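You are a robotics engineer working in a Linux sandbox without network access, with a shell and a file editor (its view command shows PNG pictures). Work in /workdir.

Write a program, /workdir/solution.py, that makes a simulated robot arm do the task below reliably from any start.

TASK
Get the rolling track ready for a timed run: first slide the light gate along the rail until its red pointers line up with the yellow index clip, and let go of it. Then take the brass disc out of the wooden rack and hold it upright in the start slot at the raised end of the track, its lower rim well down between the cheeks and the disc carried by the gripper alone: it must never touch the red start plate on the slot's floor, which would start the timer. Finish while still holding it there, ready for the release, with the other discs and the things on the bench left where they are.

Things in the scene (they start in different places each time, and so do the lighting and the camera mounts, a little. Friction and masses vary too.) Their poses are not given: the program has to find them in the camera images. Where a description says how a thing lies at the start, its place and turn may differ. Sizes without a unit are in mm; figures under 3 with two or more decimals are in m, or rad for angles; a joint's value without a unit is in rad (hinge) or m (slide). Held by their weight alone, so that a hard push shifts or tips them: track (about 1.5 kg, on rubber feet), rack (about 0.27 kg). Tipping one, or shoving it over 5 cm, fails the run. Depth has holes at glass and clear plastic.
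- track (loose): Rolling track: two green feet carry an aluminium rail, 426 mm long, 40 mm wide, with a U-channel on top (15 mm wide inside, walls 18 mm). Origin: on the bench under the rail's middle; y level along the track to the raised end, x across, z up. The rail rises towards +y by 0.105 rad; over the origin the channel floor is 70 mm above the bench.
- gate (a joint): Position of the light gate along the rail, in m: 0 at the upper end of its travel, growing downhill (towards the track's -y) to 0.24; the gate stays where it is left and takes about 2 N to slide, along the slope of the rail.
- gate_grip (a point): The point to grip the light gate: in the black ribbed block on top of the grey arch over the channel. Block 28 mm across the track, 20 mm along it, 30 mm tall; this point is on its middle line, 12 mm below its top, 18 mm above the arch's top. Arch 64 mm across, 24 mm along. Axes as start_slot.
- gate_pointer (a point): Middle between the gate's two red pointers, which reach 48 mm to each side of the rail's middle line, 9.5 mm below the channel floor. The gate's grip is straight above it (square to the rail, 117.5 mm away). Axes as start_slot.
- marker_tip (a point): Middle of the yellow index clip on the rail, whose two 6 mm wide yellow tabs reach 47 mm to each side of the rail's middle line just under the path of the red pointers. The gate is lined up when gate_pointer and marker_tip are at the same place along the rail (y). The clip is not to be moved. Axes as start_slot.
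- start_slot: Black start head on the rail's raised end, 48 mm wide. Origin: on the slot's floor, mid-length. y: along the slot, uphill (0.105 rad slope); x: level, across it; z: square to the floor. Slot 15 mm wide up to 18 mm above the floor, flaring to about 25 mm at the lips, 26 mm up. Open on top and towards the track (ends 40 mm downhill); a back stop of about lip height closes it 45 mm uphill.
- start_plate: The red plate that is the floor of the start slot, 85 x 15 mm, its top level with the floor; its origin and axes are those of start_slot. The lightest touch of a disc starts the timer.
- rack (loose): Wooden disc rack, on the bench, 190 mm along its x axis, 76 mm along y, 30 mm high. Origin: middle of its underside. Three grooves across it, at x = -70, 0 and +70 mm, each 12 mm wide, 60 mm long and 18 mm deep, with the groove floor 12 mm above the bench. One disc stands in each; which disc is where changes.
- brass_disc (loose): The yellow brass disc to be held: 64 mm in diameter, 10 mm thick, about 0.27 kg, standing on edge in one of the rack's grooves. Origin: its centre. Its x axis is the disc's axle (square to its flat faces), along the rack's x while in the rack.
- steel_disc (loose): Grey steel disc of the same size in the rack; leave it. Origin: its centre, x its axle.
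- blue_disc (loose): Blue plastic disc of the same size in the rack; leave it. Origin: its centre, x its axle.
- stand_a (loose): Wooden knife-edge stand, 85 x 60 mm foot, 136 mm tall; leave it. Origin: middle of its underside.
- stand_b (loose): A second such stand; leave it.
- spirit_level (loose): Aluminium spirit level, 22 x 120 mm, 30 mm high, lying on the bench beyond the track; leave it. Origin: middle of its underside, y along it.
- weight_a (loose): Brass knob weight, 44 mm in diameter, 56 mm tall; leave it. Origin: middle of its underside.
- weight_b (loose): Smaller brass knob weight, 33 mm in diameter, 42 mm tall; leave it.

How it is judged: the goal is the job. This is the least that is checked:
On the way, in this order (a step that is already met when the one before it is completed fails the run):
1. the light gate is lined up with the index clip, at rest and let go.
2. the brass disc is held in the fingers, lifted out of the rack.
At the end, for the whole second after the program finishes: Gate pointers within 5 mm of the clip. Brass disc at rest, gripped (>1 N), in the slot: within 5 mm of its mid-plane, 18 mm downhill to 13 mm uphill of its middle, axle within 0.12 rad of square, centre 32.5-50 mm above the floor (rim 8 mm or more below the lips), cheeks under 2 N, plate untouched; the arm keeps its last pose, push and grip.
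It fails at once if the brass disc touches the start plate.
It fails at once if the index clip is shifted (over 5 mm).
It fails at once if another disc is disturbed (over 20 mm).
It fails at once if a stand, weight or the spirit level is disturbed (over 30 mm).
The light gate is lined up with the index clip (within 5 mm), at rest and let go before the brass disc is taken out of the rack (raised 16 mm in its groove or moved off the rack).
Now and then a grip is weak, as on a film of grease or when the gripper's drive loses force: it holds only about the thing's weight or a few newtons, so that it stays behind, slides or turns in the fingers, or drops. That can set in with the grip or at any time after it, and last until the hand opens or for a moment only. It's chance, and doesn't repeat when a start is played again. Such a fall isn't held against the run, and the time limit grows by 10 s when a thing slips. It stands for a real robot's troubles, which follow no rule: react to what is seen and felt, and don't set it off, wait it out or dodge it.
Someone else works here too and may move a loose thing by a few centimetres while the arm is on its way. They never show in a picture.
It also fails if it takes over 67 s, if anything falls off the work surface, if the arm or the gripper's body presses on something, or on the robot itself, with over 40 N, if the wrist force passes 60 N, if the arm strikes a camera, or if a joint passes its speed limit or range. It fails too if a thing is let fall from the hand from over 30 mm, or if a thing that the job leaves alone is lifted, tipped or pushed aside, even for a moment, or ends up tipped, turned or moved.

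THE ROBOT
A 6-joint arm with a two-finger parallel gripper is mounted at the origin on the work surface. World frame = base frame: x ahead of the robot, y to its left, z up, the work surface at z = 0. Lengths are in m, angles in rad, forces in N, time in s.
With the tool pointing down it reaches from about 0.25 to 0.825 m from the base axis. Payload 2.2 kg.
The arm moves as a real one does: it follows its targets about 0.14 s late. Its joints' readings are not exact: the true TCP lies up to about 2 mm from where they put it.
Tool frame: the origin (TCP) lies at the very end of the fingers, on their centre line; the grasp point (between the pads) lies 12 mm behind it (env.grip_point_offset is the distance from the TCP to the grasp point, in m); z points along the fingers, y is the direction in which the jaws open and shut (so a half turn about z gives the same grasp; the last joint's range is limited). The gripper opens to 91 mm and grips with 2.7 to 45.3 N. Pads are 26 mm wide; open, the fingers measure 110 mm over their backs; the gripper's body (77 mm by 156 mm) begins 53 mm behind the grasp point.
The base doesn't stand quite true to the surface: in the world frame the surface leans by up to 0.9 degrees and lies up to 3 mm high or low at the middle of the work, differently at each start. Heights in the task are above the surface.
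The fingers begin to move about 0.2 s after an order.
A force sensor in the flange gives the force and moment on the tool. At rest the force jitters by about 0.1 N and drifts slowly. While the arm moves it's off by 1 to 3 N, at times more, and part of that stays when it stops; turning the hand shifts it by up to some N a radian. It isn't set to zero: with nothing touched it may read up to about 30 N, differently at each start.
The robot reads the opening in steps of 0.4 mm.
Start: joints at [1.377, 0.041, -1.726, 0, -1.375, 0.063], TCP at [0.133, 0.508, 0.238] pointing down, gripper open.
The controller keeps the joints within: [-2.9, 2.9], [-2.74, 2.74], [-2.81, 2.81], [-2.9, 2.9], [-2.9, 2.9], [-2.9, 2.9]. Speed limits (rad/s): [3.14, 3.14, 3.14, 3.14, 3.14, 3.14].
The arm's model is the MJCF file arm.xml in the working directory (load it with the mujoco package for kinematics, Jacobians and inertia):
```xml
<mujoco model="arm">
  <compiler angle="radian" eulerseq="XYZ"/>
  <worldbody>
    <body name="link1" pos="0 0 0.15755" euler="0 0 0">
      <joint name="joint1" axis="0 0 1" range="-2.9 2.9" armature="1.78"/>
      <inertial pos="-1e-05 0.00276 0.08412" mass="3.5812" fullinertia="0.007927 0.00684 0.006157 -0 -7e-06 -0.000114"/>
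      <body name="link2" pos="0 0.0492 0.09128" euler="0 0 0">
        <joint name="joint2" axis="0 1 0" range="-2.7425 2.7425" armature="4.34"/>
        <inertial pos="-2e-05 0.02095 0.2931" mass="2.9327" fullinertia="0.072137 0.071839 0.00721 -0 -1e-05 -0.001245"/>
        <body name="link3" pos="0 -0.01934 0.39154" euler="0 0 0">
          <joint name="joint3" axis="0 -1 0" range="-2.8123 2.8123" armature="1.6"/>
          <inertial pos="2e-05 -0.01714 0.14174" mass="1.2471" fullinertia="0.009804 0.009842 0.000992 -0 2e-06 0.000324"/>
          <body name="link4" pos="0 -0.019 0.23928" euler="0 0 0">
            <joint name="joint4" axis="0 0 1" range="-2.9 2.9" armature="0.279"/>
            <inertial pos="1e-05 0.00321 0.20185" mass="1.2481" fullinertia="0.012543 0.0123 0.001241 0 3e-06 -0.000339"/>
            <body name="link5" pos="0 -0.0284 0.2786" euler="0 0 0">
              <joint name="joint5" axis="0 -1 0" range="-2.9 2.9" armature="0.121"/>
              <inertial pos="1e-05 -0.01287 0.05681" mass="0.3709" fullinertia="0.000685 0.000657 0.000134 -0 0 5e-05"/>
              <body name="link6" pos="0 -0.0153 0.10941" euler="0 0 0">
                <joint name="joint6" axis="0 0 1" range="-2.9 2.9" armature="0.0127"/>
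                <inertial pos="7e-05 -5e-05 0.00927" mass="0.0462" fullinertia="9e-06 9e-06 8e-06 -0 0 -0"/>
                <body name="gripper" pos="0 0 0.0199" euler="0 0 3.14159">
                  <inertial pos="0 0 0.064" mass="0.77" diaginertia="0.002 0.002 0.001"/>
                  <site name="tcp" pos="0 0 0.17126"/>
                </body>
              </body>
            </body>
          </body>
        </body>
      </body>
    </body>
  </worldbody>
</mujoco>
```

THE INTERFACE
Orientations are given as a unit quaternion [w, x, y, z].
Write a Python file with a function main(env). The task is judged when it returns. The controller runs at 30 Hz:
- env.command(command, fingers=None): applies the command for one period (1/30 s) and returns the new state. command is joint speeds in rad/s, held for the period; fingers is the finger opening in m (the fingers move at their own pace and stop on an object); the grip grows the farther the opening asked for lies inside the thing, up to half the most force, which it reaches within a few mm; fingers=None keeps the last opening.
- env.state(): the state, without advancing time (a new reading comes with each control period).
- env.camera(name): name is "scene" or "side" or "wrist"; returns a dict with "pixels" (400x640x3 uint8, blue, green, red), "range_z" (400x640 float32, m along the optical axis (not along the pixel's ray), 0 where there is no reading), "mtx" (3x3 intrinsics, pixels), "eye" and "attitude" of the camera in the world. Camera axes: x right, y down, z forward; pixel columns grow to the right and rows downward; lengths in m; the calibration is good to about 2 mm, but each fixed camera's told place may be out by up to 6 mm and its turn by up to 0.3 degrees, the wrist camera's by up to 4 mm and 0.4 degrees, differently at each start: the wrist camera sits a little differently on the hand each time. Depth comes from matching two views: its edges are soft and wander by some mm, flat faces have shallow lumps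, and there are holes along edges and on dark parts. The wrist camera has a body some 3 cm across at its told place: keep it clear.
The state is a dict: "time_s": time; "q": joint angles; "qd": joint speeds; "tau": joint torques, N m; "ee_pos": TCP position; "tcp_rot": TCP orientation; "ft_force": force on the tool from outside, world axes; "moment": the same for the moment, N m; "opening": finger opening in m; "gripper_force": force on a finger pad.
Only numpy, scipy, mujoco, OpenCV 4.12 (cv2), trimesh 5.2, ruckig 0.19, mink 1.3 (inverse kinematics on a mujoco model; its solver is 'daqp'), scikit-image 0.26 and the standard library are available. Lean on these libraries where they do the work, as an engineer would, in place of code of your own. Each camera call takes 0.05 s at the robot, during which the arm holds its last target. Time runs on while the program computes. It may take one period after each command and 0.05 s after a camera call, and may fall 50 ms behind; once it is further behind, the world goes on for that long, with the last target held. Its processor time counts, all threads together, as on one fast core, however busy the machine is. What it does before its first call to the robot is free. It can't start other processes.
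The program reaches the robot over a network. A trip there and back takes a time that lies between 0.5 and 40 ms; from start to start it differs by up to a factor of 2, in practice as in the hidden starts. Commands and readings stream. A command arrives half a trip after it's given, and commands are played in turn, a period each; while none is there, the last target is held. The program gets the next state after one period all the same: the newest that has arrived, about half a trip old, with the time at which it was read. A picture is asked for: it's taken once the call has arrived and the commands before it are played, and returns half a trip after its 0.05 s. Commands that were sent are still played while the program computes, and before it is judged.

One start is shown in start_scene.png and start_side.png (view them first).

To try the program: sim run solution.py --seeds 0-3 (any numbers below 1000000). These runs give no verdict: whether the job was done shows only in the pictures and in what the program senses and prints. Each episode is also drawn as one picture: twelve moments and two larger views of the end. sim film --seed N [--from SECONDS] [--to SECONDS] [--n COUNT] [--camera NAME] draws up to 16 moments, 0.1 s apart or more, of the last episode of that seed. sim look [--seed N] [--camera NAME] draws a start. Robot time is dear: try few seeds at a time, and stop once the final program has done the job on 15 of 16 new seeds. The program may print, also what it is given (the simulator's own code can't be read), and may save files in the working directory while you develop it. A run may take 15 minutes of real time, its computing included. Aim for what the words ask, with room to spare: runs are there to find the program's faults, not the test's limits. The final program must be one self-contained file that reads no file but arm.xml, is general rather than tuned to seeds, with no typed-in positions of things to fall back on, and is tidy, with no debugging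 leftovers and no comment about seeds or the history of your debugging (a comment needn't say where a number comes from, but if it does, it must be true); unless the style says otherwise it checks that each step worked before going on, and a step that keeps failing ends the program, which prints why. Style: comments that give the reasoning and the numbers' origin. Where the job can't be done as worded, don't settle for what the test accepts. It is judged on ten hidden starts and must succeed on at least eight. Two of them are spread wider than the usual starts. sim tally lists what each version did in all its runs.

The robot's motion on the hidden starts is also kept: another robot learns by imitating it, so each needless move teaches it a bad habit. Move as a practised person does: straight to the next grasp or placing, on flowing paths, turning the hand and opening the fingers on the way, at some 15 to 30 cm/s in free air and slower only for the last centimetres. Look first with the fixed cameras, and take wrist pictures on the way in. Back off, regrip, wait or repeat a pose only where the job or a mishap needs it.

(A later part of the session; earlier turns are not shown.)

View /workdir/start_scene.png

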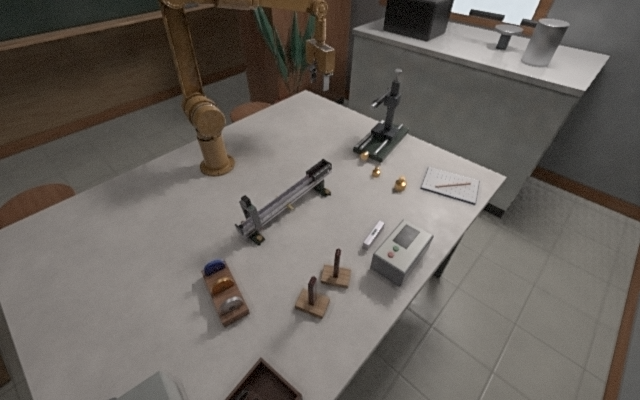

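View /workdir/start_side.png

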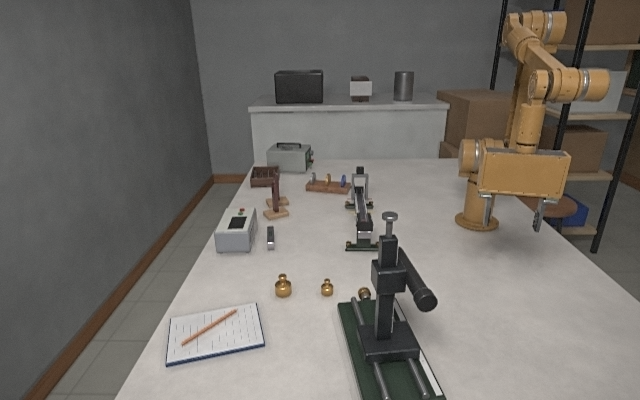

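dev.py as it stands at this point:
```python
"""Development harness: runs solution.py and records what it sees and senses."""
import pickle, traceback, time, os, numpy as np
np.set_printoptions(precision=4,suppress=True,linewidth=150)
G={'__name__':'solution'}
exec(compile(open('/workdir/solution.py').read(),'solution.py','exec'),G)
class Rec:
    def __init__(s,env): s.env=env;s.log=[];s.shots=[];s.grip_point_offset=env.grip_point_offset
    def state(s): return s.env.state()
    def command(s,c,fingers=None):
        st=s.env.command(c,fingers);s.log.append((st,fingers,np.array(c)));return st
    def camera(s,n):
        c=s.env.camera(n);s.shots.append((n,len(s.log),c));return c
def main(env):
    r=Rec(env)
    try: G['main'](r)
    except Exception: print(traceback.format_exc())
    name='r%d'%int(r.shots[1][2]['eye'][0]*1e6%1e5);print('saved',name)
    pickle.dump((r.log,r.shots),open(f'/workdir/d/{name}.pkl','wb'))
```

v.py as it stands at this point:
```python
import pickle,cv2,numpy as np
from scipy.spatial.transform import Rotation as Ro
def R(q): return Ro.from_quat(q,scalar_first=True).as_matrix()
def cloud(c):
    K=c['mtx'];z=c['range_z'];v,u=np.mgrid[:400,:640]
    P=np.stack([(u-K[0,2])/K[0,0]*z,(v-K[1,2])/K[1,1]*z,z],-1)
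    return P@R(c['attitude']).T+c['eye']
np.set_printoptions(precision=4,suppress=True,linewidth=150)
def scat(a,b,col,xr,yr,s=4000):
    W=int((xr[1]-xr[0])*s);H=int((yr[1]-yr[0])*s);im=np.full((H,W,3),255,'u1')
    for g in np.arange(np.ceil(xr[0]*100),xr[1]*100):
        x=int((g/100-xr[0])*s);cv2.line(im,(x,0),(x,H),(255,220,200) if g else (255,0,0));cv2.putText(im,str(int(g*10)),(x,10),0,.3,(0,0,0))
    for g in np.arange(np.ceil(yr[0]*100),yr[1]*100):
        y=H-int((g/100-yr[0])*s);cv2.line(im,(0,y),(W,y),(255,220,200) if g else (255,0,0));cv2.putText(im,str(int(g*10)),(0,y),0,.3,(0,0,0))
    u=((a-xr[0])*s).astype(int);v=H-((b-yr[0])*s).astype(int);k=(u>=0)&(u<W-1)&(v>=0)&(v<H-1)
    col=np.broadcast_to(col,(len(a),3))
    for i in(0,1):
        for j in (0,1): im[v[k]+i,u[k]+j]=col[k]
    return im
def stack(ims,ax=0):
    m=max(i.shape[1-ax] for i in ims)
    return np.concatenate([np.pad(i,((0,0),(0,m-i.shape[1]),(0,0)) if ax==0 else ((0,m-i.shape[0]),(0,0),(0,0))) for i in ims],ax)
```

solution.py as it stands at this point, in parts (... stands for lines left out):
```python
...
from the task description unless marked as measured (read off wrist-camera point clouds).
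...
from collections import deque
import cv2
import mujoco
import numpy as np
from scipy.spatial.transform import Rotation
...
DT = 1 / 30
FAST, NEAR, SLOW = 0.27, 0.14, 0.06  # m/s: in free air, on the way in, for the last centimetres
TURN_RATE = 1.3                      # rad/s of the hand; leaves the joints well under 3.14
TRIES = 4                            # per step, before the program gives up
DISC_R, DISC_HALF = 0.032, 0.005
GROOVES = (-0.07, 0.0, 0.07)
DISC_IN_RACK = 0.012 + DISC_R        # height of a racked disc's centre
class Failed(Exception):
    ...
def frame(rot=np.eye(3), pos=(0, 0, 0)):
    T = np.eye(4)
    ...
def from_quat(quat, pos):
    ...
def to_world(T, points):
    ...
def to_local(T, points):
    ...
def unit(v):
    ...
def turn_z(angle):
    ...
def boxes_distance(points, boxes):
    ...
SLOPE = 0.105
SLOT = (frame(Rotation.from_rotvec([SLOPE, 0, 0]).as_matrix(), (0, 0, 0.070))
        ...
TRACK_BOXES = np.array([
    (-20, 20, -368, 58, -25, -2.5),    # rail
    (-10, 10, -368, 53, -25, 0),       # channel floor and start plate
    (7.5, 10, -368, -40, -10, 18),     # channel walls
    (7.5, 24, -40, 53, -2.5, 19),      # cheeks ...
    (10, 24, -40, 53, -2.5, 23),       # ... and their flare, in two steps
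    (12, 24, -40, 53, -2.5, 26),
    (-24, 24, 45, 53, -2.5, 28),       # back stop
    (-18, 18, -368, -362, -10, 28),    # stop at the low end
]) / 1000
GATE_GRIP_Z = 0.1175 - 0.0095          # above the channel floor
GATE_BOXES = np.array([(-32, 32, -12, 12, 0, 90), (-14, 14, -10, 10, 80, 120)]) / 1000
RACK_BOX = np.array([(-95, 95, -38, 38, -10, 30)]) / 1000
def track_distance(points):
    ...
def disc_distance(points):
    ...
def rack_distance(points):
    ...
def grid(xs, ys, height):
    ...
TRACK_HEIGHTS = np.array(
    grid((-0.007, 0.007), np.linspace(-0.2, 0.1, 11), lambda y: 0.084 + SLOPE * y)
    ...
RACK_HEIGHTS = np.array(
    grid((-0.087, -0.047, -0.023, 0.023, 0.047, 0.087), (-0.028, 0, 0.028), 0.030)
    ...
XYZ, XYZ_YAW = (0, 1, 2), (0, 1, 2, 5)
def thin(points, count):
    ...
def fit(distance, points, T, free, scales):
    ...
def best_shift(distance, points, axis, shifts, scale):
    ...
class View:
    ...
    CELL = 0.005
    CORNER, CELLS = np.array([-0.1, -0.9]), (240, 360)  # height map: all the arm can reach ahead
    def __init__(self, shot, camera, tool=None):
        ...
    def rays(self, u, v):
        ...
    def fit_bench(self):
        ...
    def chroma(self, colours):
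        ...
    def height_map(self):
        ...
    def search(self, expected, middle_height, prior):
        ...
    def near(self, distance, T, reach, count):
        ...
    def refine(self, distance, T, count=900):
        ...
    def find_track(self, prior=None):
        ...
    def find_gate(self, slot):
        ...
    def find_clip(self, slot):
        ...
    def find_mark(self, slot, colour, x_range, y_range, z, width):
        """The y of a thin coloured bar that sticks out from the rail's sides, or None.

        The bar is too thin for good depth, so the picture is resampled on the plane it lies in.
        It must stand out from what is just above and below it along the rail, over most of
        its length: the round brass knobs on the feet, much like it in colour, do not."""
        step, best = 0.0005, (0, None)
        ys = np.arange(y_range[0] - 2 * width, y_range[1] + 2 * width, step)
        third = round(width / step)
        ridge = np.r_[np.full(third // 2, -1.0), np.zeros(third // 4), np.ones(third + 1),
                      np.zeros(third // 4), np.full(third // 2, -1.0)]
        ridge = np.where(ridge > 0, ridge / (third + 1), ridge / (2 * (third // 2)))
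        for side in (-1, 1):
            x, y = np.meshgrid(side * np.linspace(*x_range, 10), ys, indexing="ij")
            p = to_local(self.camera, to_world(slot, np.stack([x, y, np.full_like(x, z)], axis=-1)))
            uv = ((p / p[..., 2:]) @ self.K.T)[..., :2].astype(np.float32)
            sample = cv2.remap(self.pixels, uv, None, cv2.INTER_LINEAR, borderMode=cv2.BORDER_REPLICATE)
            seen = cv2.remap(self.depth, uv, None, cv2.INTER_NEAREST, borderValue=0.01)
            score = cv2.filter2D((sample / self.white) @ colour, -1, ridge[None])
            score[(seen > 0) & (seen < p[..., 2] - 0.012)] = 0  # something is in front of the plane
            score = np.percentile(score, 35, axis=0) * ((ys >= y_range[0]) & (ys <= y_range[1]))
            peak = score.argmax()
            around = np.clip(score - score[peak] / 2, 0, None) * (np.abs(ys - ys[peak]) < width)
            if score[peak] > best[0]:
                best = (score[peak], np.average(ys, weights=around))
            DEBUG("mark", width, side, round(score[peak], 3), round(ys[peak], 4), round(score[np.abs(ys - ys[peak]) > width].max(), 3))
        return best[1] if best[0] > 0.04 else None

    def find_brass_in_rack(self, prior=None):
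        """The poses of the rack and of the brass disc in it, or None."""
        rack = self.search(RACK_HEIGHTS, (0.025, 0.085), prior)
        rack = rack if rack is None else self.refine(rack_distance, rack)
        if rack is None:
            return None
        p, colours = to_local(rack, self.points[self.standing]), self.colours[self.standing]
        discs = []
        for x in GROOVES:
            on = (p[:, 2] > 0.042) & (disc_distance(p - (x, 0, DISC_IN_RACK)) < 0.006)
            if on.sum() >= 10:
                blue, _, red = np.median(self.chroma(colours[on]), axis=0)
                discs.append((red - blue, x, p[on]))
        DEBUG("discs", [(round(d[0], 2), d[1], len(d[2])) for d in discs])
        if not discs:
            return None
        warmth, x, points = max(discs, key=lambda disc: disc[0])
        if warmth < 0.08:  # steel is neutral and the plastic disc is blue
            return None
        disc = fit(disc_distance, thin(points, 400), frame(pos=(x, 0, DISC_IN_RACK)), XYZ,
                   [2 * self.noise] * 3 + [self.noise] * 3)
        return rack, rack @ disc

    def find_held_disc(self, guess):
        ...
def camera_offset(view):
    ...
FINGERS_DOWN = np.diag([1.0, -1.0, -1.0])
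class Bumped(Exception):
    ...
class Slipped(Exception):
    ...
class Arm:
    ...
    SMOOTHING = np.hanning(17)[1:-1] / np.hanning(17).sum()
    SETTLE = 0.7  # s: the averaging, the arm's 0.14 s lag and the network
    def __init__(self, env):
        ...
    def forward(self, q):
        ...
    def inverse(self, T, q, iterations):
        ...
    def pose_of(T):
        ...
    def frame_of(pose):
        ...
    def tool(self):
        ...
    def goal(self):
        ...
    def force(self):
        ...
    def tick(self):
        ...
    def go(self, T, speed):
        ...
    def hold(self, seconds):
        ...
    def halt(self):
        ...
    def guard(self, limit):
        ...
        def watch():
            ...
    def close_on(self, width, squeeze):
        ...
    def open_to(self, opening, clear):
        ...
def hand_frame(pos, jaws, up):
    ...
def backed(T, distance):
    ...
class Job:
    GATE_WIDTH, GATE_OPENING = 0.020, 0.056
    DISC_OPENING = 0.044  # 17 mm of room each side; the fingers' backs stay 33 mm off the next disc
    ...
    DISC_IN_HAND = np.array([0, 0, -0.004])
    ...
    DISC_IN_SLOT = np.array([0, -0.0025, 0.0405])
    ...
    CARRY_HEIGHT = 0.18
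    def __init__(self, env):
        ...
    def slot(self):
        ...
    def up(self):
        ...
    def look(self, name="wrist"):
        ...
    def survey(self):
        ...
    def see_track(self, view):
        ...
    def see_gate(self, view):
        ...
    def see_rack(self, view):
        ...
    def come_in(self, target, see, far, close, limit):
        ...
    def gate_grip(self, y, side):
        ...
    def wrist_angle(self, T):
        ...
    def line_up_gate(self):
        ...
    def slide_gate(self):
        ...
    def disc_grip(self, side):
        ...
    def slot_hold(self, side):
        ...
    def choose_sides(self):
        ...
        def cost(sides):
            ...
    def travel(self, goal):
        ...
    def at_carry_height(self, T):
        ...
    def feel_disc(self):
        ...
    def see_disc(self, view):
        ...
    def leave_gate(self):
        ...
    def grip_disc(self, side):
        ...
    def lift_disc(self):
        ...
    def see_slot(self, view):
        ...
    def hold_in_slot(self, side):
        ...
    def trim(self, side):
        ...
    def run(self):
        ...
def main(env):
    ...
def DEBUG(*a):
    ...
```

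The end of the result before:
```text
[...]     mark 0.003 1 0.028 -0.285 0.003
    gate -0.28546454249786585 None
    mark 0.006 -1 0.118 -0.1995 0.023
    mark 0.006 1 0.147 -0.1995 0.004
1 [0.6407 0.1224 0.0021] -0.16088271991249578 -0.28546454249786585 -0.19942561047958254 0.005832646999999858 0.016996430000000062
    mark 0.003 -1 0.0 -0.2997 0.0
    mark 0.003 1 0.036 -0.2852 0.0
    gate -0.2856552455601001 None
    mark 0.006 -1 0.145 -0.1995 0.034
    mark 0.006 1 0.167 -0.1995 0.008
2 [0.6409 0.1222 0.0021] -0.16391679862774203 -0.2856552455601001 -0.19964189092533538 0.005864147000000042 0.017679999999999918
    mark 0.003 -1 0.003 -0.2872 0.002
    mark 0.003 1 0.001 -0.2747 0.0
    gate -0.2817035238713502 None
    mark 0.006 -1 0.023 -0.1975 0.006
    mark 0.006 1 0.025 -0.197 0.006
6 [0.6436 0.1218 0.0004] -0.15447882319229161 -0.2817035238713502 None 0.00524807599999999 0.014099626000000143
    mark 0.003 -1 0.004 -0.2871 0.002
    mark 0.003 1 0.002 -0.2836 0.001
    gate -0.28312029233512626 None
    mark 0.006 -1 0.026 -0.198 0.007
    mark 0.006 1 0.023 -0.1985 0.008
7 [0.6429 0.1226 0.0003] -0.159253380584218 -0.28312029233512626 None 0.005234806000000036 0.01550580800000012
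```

```bash
cd /workdir; python - <<'E'
s=open('solution.py').read()
s=s.replace("return best[1] if best[0] > 0.04 else None","# Seen scores: tabs 0.09 and up against clutter to 0.035; pointer 0.025 against 0.009.\n        return best[1] if best[0] > (0.05 if width > 0.004 else 0.016) else None")
s=s.replace('''            DEBUG("mark", width, side, round(score[peak], 3), round(ys[peak], 4), round(score[np.abs(ys - ys[peak]) > width].max(), 3))
''','').replace("        # Seen scores",'        DEBUG("mark", width, np.round(best[0], 3))\n        # Seen scores')
s=s.replace('''DEBUG("discs", [(round(d[0], 2), d[1], len(d[2])) for d in discs])''','''DEBUG("discs", [(round(float(d[0]), 2), d[1], len(d[2])) for d in discs])''')
open('solution.py','w').write(s)
E
sim run dev.py --seeds 0-1
```

```text
seed 0: ran (16.07 s, 0.07 s of it while the program computed)
  peaks (forces smoothed over 0.04 s; joint_speed as a share of its limit): {'wrist_N': 14.8, 'joint_speed': 0.22}
  printed:
        look scene 0.0
        refine track_distance 437 0.96
        track [0.5014 0.1879 0.0109] -0.19465589196338545
        gate/clip -0.26270794912284334 None
        refine rack_distance 422 0.99
        discs [(0.15, -0.07, 88), (0.06, 0.0, 96), (-0.13, 0.07, 103)]
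        disc [ 0.4959 -0.1904  0.0481] -2.7724429821134966
        look wrist 2.38
        refine track_distance 900 0.98
        track [0.5009 0.1913 0.0075] -0.18821621299691244
        mark 0.003 0.058
        gate -0.25773317226205916 -0.2586903547650326
        mark 0.006 0.164
        gate/clip -0.2586903547650326 -0.177220992000261
        look wrist 2.83
        refine track_distance 900 0.98
        track [0.5015 0.1909 0.0084] -0.18808630099954882
        mark 0.003 0.056
        gate -0.25965114871646944 -0.2583738979877668
        mark 0.006 0.147
        gate/clip -0.2583738979877668 -0.177935657463399
    The gate resists; letting go.
        look wrist 5.38
        refine track_distance 900 0.98
        track [0.5019 0.1902 0.0083] -0.18768353017250583
        mark 0.003 0.083
        gate -0.2481395627736354 -0.24711627135165176
        mark 0.006 0.174
        gate/clip -0.24711627135165176 -0.17837298026747836
    The gate is not at the clip yet; trying again.
        look wrist 5.56
        refine track_distance 900 0.97
        track [0.5018 0.1902 0.0082] -0.18788882951286653
        mark 0.003 0.071
        gate -0.24825076642129532 -0.24692129037186214
        mark 0.006 0.162
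        gate/clip -0.24692129037186214 -0.1778439501301415
        look wrist 5.98
        refine track_distance 900 0.98
        track [0.5016 0.191  0.0083] -0.18646564982699323
        mark 0.003 0.059
        gate -0.24816864688022083 -0.24729845442884954
        mark 0.006 0.147
        gate/clip -0.24729845442884954 -0.1780724654920767
    The gate resists; letting go.
        look wrist 8.5
        refine track_distance 900 0.97
        track [0.5017 0.1899 0.0082] -0.1880789579560435
        mark 0.003 0.083
        gate -0.23933786631166099 -0.23570661574072832
        mark 0.006 0.171
        gate/clip -0.23570661574072832 -0.17783493788538382
    The gate is not at the clip yet; trying again.
        look wrist 8.68
        refine track_distance 900 0.96
        track [0.5017 0.19   0.0081] -0.18674784028651414
        mark 0.003 0.071
        gate -0.2369865819877892 -0.23572566656694136
        mark 0.006 0.161
        gate/clip -0.23572566656694136 -0.17750391577493543
        look wrist 9.1
        refine track_distance 900 0.98
        track [0.5014 0.1911 0.0081] -0.1868631169815883
        mark 0.003 0.054
        gate -0.23707179542657142 -0.23623461893309022
        mark 0.006 0.149
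        gate/clip -0.23623461893309022 -0.17793361051362583
    The gate resists; letting go.
        look wrist 11.62
        refine track_distance 900 0.96
        track [0.5018 0.19   0.0081] -0.18787820856841395
        mark 0.003 0.084
        gate -0.22816790215554184 -0.227030356208416
        mark 0.006 0.166
        gate/clip -0.227030356208416 -0.17783703506927037
    The gate is not at the clip yet; trying again.
        look wrist 11.81
        refine track_distance 900 0.97
        track [0.5017 0.1902 0.008 ] -0.18775348409343992
        mark 0.003 0.074
        gate -0.22812252396443183 -0.22693787555887174
        mark 0.006 0.157
        gate/clip -0.22693787555887174 -0.1775709307660383
        look wrist 12.22
        refine track_distance 900 0.97
        track [0.5015 0.1912 0.0079] -0.18825486409604553
        mark 0.003 0.055
        gate -0.22898360816068092 -0.2273306777577505
        mark 0.006 0.149
        gate/clip -0.2273306777577505 -0.1778547247686558
    The gate resists; letting go.
        look wrist 14.71
        refine track_distance 900 0.97
        track [0.5017 0.1897 0.0079] -0.18709216632088294
        mark 0.003 0.091
        gate -0.21899652157353142 -0.21735019219179386
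        mark 0.006 0.173
        gate/clip -0.21735019219179386 -0.1773214138544342
    The gate is not at the clip yet; trying again.
    Stopped: the gate cannot be brought to the index clip.
    saved r37723
seed 1: ran (16.16 s, 0.07 s of it while the program computed)
  peaks (forces smoothed over 0.04 s; joint_speed as a share of its limit): {'wrist_N': 23.98, 'joint_speed': 0.21}
  printed:
        look scene 0.0
        refine track_distance 324 0.96
        track [ 0.4771  0.2197 -0.0016] 0.1875959823628567
        gate/clip -0.2871544687949264 None
        refine rack_distance 565 0.99
        discs [(0.03, -0.07, 120), (-0.24, 0.0, 140), (0.23, 0.07, 120)]
        disc [ 0.5116 -0.3101  0.0412] -2.846036808760635
        look wrist 2.4
        refine track_distance 900 0.97
        track [0.4753 0.2258 0.0047] 0.18571036444406597
        mark 0.003 0.041
        gate -0.28200186396561466 -0.283479774440893
        mark 0.006 0.148
        gate/clip -0.283479774440893 -0.207953603742209
        look wrist 2.79
        refine track_distance 900 0.97
        track [0.4753 0.2257 0.0052] 0.1855343140254011
        mark 0.003 0.041
        gate -0.28476057247162534 -0.28339776091574853
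        mark 0.006 0.161
        gate/clip -0.28339776091574853 -0.20897579080447554
    The gate resists; letting go.
        look wrist 5.31
        refine track_distance 900 0.97
        track [0.4757 0.2253 0.0051] 0.18380927219943996
        mark 0.003 0.056
        gate -0.2741257028077506 -0.2724093775970056
        mark 0.006 0.184
        gate/clip -0.2724093775970056 -0.2091143134155438
    The gate is not at the clip yet; trying again.
        look wrist 5.49
        refine track_distance 900 0.97
        track [0.4755 0.2255 0.0051] 0.1847144935443025
        mark 0.003 0.048
        gate -0.2737373116607906 -0.2725126810862748
        mark 0.006 0.174
        gate/clip -0.2725126810862748 -0.20905832234179458
        look wrist 5.91
        refine track_distance 900 0.97
        track [0.4756 0.2258 0.005 ] 0.18516752017062854
        mark 0.003 0.044
        gate -0.2736141632977799 -0.2725426428551963
        mark 0.006 0.166
        gate/clip -0.2725426428551963 -0.2089077377568505
    The gate resists; letting go.
        look wrist 8.46
        refine track_distance 900 0.96
        track [0.4757 0.2252 0.005 ] 0.18417070946865244
        mark 0.003 0.055
        gate -0.26083875503201415 -0.25887555061077167
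        mark 0.006 0.178
        gate/clip -0.25887555061077167 -0.20890108176441774
    The gate is not at the clip yet; trying again.
        look wrist 8.65
        refine track_distance 900 0.97
        track [0.4756 0.2254 0.005 ] 0.18475964153304283
        mark 0.003 0.048
        gate -0.2602924522214901 -0.2589469026451194
        mark 0.006 0.168
        gate/clip -0.2589469026451194 -0.20880783802539993
        look wrist 9.07
        refine track_distance 900 0.97
        track [0.4755 0.2256 0.005 ] 0.18609352422329273
        mark 0.003 0.043
        gate -0.2597736477247259 -0.2588119881726229
        mark 0.006 0.155
        gate/clip -0.2588119881726229 -0.2085216803753604
    The gate resists; letting go.
        look wrist 11.65
        refine track_distance 900 0.97
        track [0.4756 0.2254 0.005 ] 0.18506919276655623
        mark 0.003 0.055
        gate -0.24695469025609146 -0.24509641647249927
        mark 0.006 0.175
        gate/clip -0.24509641647249927 -0.20886479638257155
    The gate is not at the clip yet; trying again.
        look wrist 11.83
        refine track_distance 900 0.98
        track [0.4756 0.2252 0.0049] 0.1838442591973801
        mark 0.003 0.049
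        gate -0.24609197176517453 -0.24462165446239104
        mark 0.006 0.167
        gate/clip -0.24462165446239104 -0.20824977144381226
        look wrist 12.25
        refine track_distance 900 0.97
        track [0.4753 0.2258 0.0049] 0.18587385300458184
        mark 0.003 0.045
        gate -0.24606205476957554 -0.24508915124004083
        mark 0.006 0.16
        gate/clip -0.24508915124004083 -0.20858529118501615
    The gate resists; letting go.
        look wrist 14.81
        refine track_distance 900 0.97
        track [0.4755 0.2252 0.0048] 0.18454167182239023
        mark 0.003 0.058
        gate -0.23341433975033576 -0.23158260741014886
        gate/clip -0.23158260741014886 -0.20858529118501615
    The gate is not at the clip yet; trying again.
    Stopped: the gate cannot be brought to the index clip.
    saved r51005
seed 0 drawn, picture: /workdir/pics/film_9_0.png
seed 1 drawn, picture: /workdir/pics/film_9_1.png
2 run
```

```bash
cd /workdir; cat > lg.py <<'E'
from v import *
import sys
log,shots=pickle.load(open(f'd/{sys.argv[1]}.pkl','rb'));a,b=map(float,sys.argv[2:4]);st=int(sys.argv[4]) if len(sys.argv)>4 else 1
f0=None
for s,f,c in log[::st]:
    if a<=s['time_s']<=b:
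        if f0 is None:f0=s['ft_force'];m0=s['moment']
        Rt=R(s['tcp_rot'])
        print('%.2f'%s['time_s'],np.round(s['ee_pos']*1000,1),np.round((s['ft_force']-f0)@Rt,1),np.round((s['moment']-m0)@Rt,2),f,'%.1f %.1f'%(s['opening']*1000,s['gripper_force']))
E
python lg.py r37723 3.2 5.4;python lg.py r51005 3.6 5.2
```

View /workdir/pics/film_9_0.png

```text
3.21 [480.9  70.9 199.1] [0. 0. 0.] [0. 0. 0.] 0.056 56.0 0.0
3.24 [480.8  71.5 196.6] [ 0.5 -0.5 -0.8] [ 0.01  0.01 -0.02] 0.056 56.0 0.0
3.27 [480.8  72.  194. ] [ 0.1 -1.1 -1. ] [ 0.02 -0.    0.  ] 0.056 56.0 0.0
3.31 [480.8  72.5 191.6] [ 0.7 -0.1  0.3] [ 0.01 -0.01 -0.  ] 0.056 56.0 0.0
3.34 [480.9  72.9 189. ] [ 0.1 -0.1 -0.1] [-0.   -0.01 -0.01] 0.056 56.0 0.0
3.38 [480.9  73.4 186.4] [-0.2  0.2 -0.1] [ 0.01 -0.   -0.  ] 0.056 56.0 0.0
3.41 [480.9  73.8 183.8] [-1.  -0.3 -0.4] [ 0.02 -0.01 -0.02] 0.056 56.0 0.0
3.44 [480.8  74.2 181.3] [-0.4 -0.7 -0.6] [-0.   -0.02 -0.01] 0.056 56.0 0.0
3.48 [480.8  74.5 178.8] [-0.3 -1.2 -0.3] [ 0.03 -0.02 -0.02] 0.056 56.0 0.0
3.51 [480.8  74.9 176.4] [ 0.2 -1.5  0.5] [ 0.04 -0.01 -0.01] 0.056 56.0 0.0
3.54 [480.7  75.2 174.3] [ 0.2 -0.9  0.9] [ 0.02 -0.01 -0.01] 0.056 56.0 0.0
3.58 [480.7  75.4 172.3] [-0.1 -0.6  0.3] [ 0.02 -0.01 -0.01] 0.056 56.0 0.0
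3.61 [480.7  75.7 170.6] [-0.1 -0.4  1.5] [-0.01 -0.01 -0.01] 0.056 56.0 0.0
3.64 [480.7  75.9 169.1] [0.1 0.1 1.2] [-0.01  0.   -0.01] 0.016 56.0 0.0
3.67 [480.7  76.1 167.8] [-0.3 -0.7  0.3] [ 0.01 -0.   -0.01] 0.016 56.0 0.0
3.71 [480.7  76.2 166.8] [ 0.2 -0.4  0.3] [ 0.02  0.   -0.02] 0.016 56.0 0.0
3.74 [480.8  76.3 166. ] [-0.2 -0.5  0.4] [ 0.01 -0.   -0.01] 0.016 56.0 0.0
3.77 [480.8  76.4 165.4] [ 0.2 -0.5  0.1] [ 0.01 -0.01 -0.01] 0.016 56.0 0.0
3.81 [480.8  76.5 165. ] [ 0.2 -0.3  0.5] [-0.    0.01 -0.01] 0.016 56.0 0.0
3.84 [480.9  76.5 164.8] [ 0.2 -0.3  0. ] [-0.    0.   -0.02] 0.016 54.8 0.0
3.88 [480.9  76.5 164.6] [ 0.3 -0.3 -0. ] [ 0. -0. -0.] 0.016 52.4 0.0
3.91 [480.9  76.5 164.6] [ 0.3 -0.7  0.1] [-0.01 -0.01 -0.01] 0.016 49.2 0.0
3.94 [481.   76.5 164.6] [-0.1 -0.6  0.2] [ 0.01 -0.   -0.  ] 0.016 45.7 0.0
3.98 [481.   76.5 164.6] [ 0.2 -0.4 -0.3] [-0.   -0.01 -0.01] 0.016 42.1 0.0
4.01 [481.   76.5 164.6] [ 0.1 -0.8 -0.1] [ 0.   -0.01 -0.01] 0.016 38.5 0.0
4.04 [481.   76.5 164.6] [ 0.1 -0.8 -0.2] [-0.    0.   -0.02] 0.016 34.9 0.0
4.08 [481.   76.5 164.6] [-0.1 -0.6 -0.3] [ 0.02  0.   -0.01] 0.016 31.4 0.0
4.11 [481.   76.5 164.5] [-0.  -0.8 -0.2] [ 0.01  0.   -0.  ] 0.016 27.4 0.0
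4.14 [481.   76.5 164.5] [-0.2 -0.3 -0.1] [ 0.01 -0.01 -0.01] 0.016 23.8 0.0
4.17 [481.   76.4 164.5] [ 0.1  2.6 -1. ] [-0.52  0.02 -0.  ] 0.016 20.2 1.2
4.21 [481.   76.4 164.5] [ 0.4  0.4 -0.8] [-0.36  0.06  0.1 ] 0.016 19.8 22.7
4.24 [481.   76.5 164.5] [ 0.3  0.4 -1.1] [-0.41  0.08  0.1 ] 0.016 19.8 22.7
4.28 [481.   76.5 164.5] [ 0.6  0.4 -0.9] [-0.42  0.08  0.11] 0.016 19.8 22.7
4.31 [481.   76.5 164.5] [ 0.6  0.5 -0.4] [-0.42  0.09  0.1 ] 0.016 19.8 22.7
4.34 [481.   76.5 164.5] [ 0.5  0.5 -0.8] [-0.43  0.08  0.1 ] 0.016 19.8 22.7
4.38 [481.   76.5 164.5] [ 0.7  0.4 -0.8] [-0.41  0.07  0.11] 0.016 19.8 22.7
4.41 [481.   76.5 164.5] [ 0.7  0.3 -0.8] [-0.43  0.08  0.11] 0.016 19.8 22.7
4.44 [481.   76.5 164.5] [ 1.   1.7 -1.1] [-0.59  0.12  0.1 ] 0.016 19.8 22.7
4.47 [481.   76.7 164.5] [ 1.5  1.1 -2.4] [-0.59  0.24  0.15] 0.016 19.8 22.7
4.51 [481.   77.2 164.5] [ 2.5  2.  -6.8] [-0.6   0.4   0.16] 0.016 19.8 22.7
4.54 [481.2  77.9 164.5] [  2.5   1.4 -11.9] [-0.61  0.41  0.13] 0.016 19.8 22.7
4.58 [481.3  79.  164.6] [  3.7   1.7 -16. ] [-0.64  0.64  0.1 ] 0.016 19.8 22.7
4.61 [481.5  80.5 164.8] [  3.7   1.6 -15.1] [-0.66  0.71  0.07] 0.016 19.8 22.7
4.64 [481.9  82.4 165. ] [  5.    2.4 -13.6] [-0.72  0.8   0.05] 0.016 19.8 22.7
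4.67 [482.3  84.7 165.3] [  4.8   2.2 -13.5] [-0.71  0.86  0.03] 0.056 19.8 22.7
4.71 [482.8  86.9 165.6] [  4.6  -0.6 -13.7] [-0.45  0.76  0.15] 0.056 19.8 22.7
4.74 [482.9  87.1 165.6] [  3.5  -0.9 -12.9] [-0.17  0.55  0.16] 0.056 19.8 22.7
4.78 [482.9  87.  165.6] [  2.3  -2.6 -12.7] [0.12 0.32 0.15] 0.056 19.8 22.7
4.81 [482.9  86.6 165.5] [  0.6  -2.4 -12.5] [0.11 0.04 0.21] 0.056 19.8 22.7
4.84 [482.9  86.3 165.5] [ -0.4  -2.9 -12.4] [ 0.12 -0.2   0.24] 0.056 19.8 22.7
4.88 [482.5  86.  164.9] [-0.6  0.1  1.5] [-0.03 -0.06 -0.  ] 0.056 21.0 0.0
4.91 [482.4  85.8 164.8] [ 0.5 -1.1 -0.7] [ 0.04 -0.01 -0.01] 0.056 23.8 0.0
4.94 [482.1  85.6 164.4] [-0.  -1.1  0.3] [ 0.01 -0.04 -0.02] 0.056 26.6 0.0
4.97 [482.   85.4 164.2] [-0.1 -0.6  0.9] [ 0.01 -0.02 -0.02] 0.056 30.2 0.0
5.01 [481.9  85.1 164.2] [ 0.1 -0.8  0.2] [ 0.01 -0.02 -0.01] 0.056 33.7 0.0
5.04 [481.9  84.9 164.1] [-0.1 -0.4  0.2] [-0.   -0.01 -0.01] 0.056 37.3 0.0
5.08 [482.   84.6 164.1] [ 0.3 -0.5  0.1] [ 0.01 -0.   -0.01] 0.056 40.9 0.0
5.11 [482.   84.4 164.1] [-0.4 -0.5 -0.1] [ 0.   -0.01 -0.03] 0.056 44.9 0.0
5.14 [482.1  84.1 164.1] [-0.3 -0.3  0.8] [-0.   -0.   -0.01] 0.056 48.4 0.0
5.17 [482.2  83.8 164.4] [-0.4  0.1 -0.2] [ 0.   -0.01 -0.03] 0.056 52.0 0.0
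5.21 [482.3  83.5 164.8] [-0.2 -0.   0.1] [-0.01 -0.01 -0.01] 0.056 54.0 0.0
5.24 [482.1  83.1 165.6] [ 0.8 -0.5 -0.2] [0.02 0.04 0.01] 0.056 55.2 0.0
5.28 [481.1  82.6 166.5] [ 0.3 -0.1  0.2] [ 0.    0.02 -0.02] 0.056 55.6 0.0
5.31 [479.7  82.1 167.6] [ 1.2 -0.4  1.6] [-0.    0.02  0.  ] 0.056 55.6 0.0
5.34 [478.6  81.5 169.4] [-0.4 -0.9  0.9] [ 0.01 -0.04 -0.03] 0.056 56.0 0.0
5.38 [478.1  81.1 172.3] [-0.4 -1.2  0.6] [ 0.01 -0.02 -0.  ] 0.056 56.0 0.0
3.61 [503.6  88.4 163.7] [0. 0. 0.] [0. 0. 0.] 0.016 56.0 0.0
3.64 [503.6  88.5 162.4] [0.3 0.7 0.1] [-0.01 -0.02  0.01] 0.016 56.0 0.0
3.67 [503.5  88.7 161.5] [-0.8  0.4 -0.4] [ 0.   -0.01  0.01] 0.016 56.0 0.0
3.71 [503.5  88.8 160.8] [-0.2  0.1  0.1] [-0.   -0.02  0.01] 0.016 56.0 0.0
3.74 [503.5  88.8 160.4] [-0.1 -0.1 -0.3] [ 0.   -0.02  0.01] 0.016 56.0 0.0
3.77 [503.6  88.9 160.1] [-0.3 -0.3 -0.1] [ 0.01 -0.02 -0.01] 0.016 54.8 0.0
3.81 [503.6  88.9 159.9] [-0.8 -0.5  0.2] [ 0.02 -0.02  0.01] 0.016 52.4 0.0
3.84 [503.6  88.9 159.9] [-0.6 -0.4 -0.1] [-0.   -0.02  0.  ] 0.016 49.2 0.0
3.88 [503.7  88.9 159.8] [-0.4 -0.8  0. ] [-0.   -0.02  0.01] 0.016 45.7 0.0
3.91 [503.7  88.9 159.8] [-0.7 -0.5 -0.5] [ 0.   -0.01  0.  ] 0.016 42.1 0.0
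3.94 [503.7  88.9 159.8] [-0.4 -0.4 -0.2] [ 0.   -0.02  0.01] 0.016 38.5 0.0
3.98 [503.7  88.9 159.8] [-0.6 -0.5 -0.3] [ 0.01 -0.02 -0.01] 0.016 34.9 0.0
4.01 [503.7  88.9 159.8] [-0.6 -0.8 -0. ] [ 0.01 -0.02 -0.01] 0.016 31.4 0.0
4.04 [503.7  88.9 159.8] [-0.7 -0.7 -0.2] [ 0.   -0.02  0.01] 0.016 27.4 0.0
4.08 [503.7  88.9 159.8] [-0.5 -0.5  0.1] [ 0.01 -0.02  0.01] 0.016 23.8 0.0
4.11 [503.7  88.8 159.8] [ 0.3  2.  -0.1] [-0.45 -0.    0.03] 0.016 20.2 1.1
4.14 [503.7  88.8 159.8] [-0.3  0.9 -0.3] [-0.39  0.    0.15] 0.016 19.8 22.6
4.17 [503.7  88.8 159.8] [-0.3  1.3 -0.4] [-0.37  0.02  0.16] 0.016 19.8 22.6
4.21 [503.7  88.8 159.8] [-0.2  1.3 -0.4] [-0.34  0.01  0.15] 0.016 19.8 22.6
4.24 [503.7  88.8 159.8] [-0.2  0.9 -0.6] [-0.33  0.01  0.14] 0.016 19.8 22.6
4.28 [503.7  88.8 159.8] [-0.4  1.1 -0.3] [-0.33  0.02  0.14] 0.016 19.8 22.6
4.31 [503.7  88.8 159.8] [-0.4  1.3 -0.5] [-0.34  0.01  0.15] 0.016 19.8 22.6
4.34 [503.7  88.8 159.8] [-0.3  1.2 -0.3] [-0.33  0.    0.16] 0.016 19.8 22.6
4.38 [503.7  88.9 159.8] [-0.2  2.  -0.8] [-0.46  0.    0.15] 0.016 19.8 22.6
4.41 [503.6  89.1 159.8] [-0.8  2.  -1.9] [-0.47 -0.04  0.18] 0.016 19.8 22.6
4.44 [503.6  89.6 159.8] [-1.   2.8 -3.1] [-0.48 -0.09  0.16] 0.016 19.8 22.6
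4.47 [503.4  90.4 159.9] [-1.8  3.1 -5.6] [-0.48 -0.19  0.14] 0.016 19.8 22.6
4.51 [503.2  91.6 160. ] [-2.2  3.2 -8.8] [-0.49 -0.36  0.14] 0.016 19.8 22.6
4.54 [503.   93.2 160.1] [ -3.2   3.  -13.5] [-0.47 -0.55  0.11] 0.016 19.8 22.6
4.58 [502.7  95.2 160.2] [ -3.4   3.  -19.7] [-0.46 -0.75  0.09] 0.016 19.8 22.6
4.61 [502.3  97.5 160.5] [ -5.3   3.2 -24. ] [-0.47 -0.9   0.1 ] 0.056 19.8 22.7
4.64 [501.9  99.7 160.7] [ -5.    0.8 -22.7] [-0.21 -0.9   0.2 ] 0.056 19.8 22.7
4.67 [501.9 100.  160.7] [ -5.8  -0.  -22.2] [ 0.21 -0.9   0.25] 0.056 19.8 22.7
4.71 [501.9  99.8 160.7] [ -5.3  -1.4 -21.4] [ 0.41 -0.9   0.22] 0.056 19.8 22.7
4.74 [501.9  99.5 160.7] [ -4.7  -1.7 -20.5] [ 0.38 -0.84  0.24] 0.056 19.8 22.7
4.78 [502.   99.1 160.7] [ -4.9  -2.  -20. ] [ 0.35 -0.8   0.25] 0.056 19.8 22.7
4.81 [501.6  98.8 159.8] [-0.8  0.3  1.6] [-0.03 -0.05  0.01] 0.056 21.0 0.0
4.84 [501.9  98.7 160.1] [ 0.8 -0.1 -3. ] [0.02 0.09 0.01] 0.056 23.8 0.0
4.88 [501.7  98.5 159.8] [-0.4  0.3 -0.9] [-0.01 -0.02  0.01] 0.056 26.6 0.0
4.91 [501.9  98.4 160. ] [-0.3  0.3 -2.1] [-0.    0.04  0.01] 0.056 30.2 0.0
4.94 [501.9  98.1 159.9] [-0.1  0.5 -1.3] [ 0.   -0.    0.01] 0.056 33.7 0.0
4.97 [501.9  97.9 159.9] [-0.6  0.8 -1.6] [-0.    0.01  0.02] 0.056 37.3 0.0
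5.01 [502.   97.6 159.9] [-0.7  0.4 -1.4] [-0.01 -0.01  0.01] 0.056 40.9 0.0
5.04 [502.   97.3 159.9] [-0.7  0.1 -1.6] [-0. -0.  0.] 0.056 44.9 0.0
5.08 [502.1  97.  160. ] [-0.6  0.2 -1.4] [0.01 0.   0.03] 0.056 48.4 0.0
5.11 [502.2  96.7 159.9] [-0.3  0.2 -1.5] [-0.   -0.    0.01] 0.056 52.0 0.0
5.14 [502.2  96.3 159.9] [ 0.1  0.1 -2.1] [0.01 0.02 0.  ] 0.056 54.0 0.0
5.17 [502.1  95.9 159.9] [-0.   0.  -1.7] [-0.01  0.05  0.01] 0.056 55.2 0.0
```

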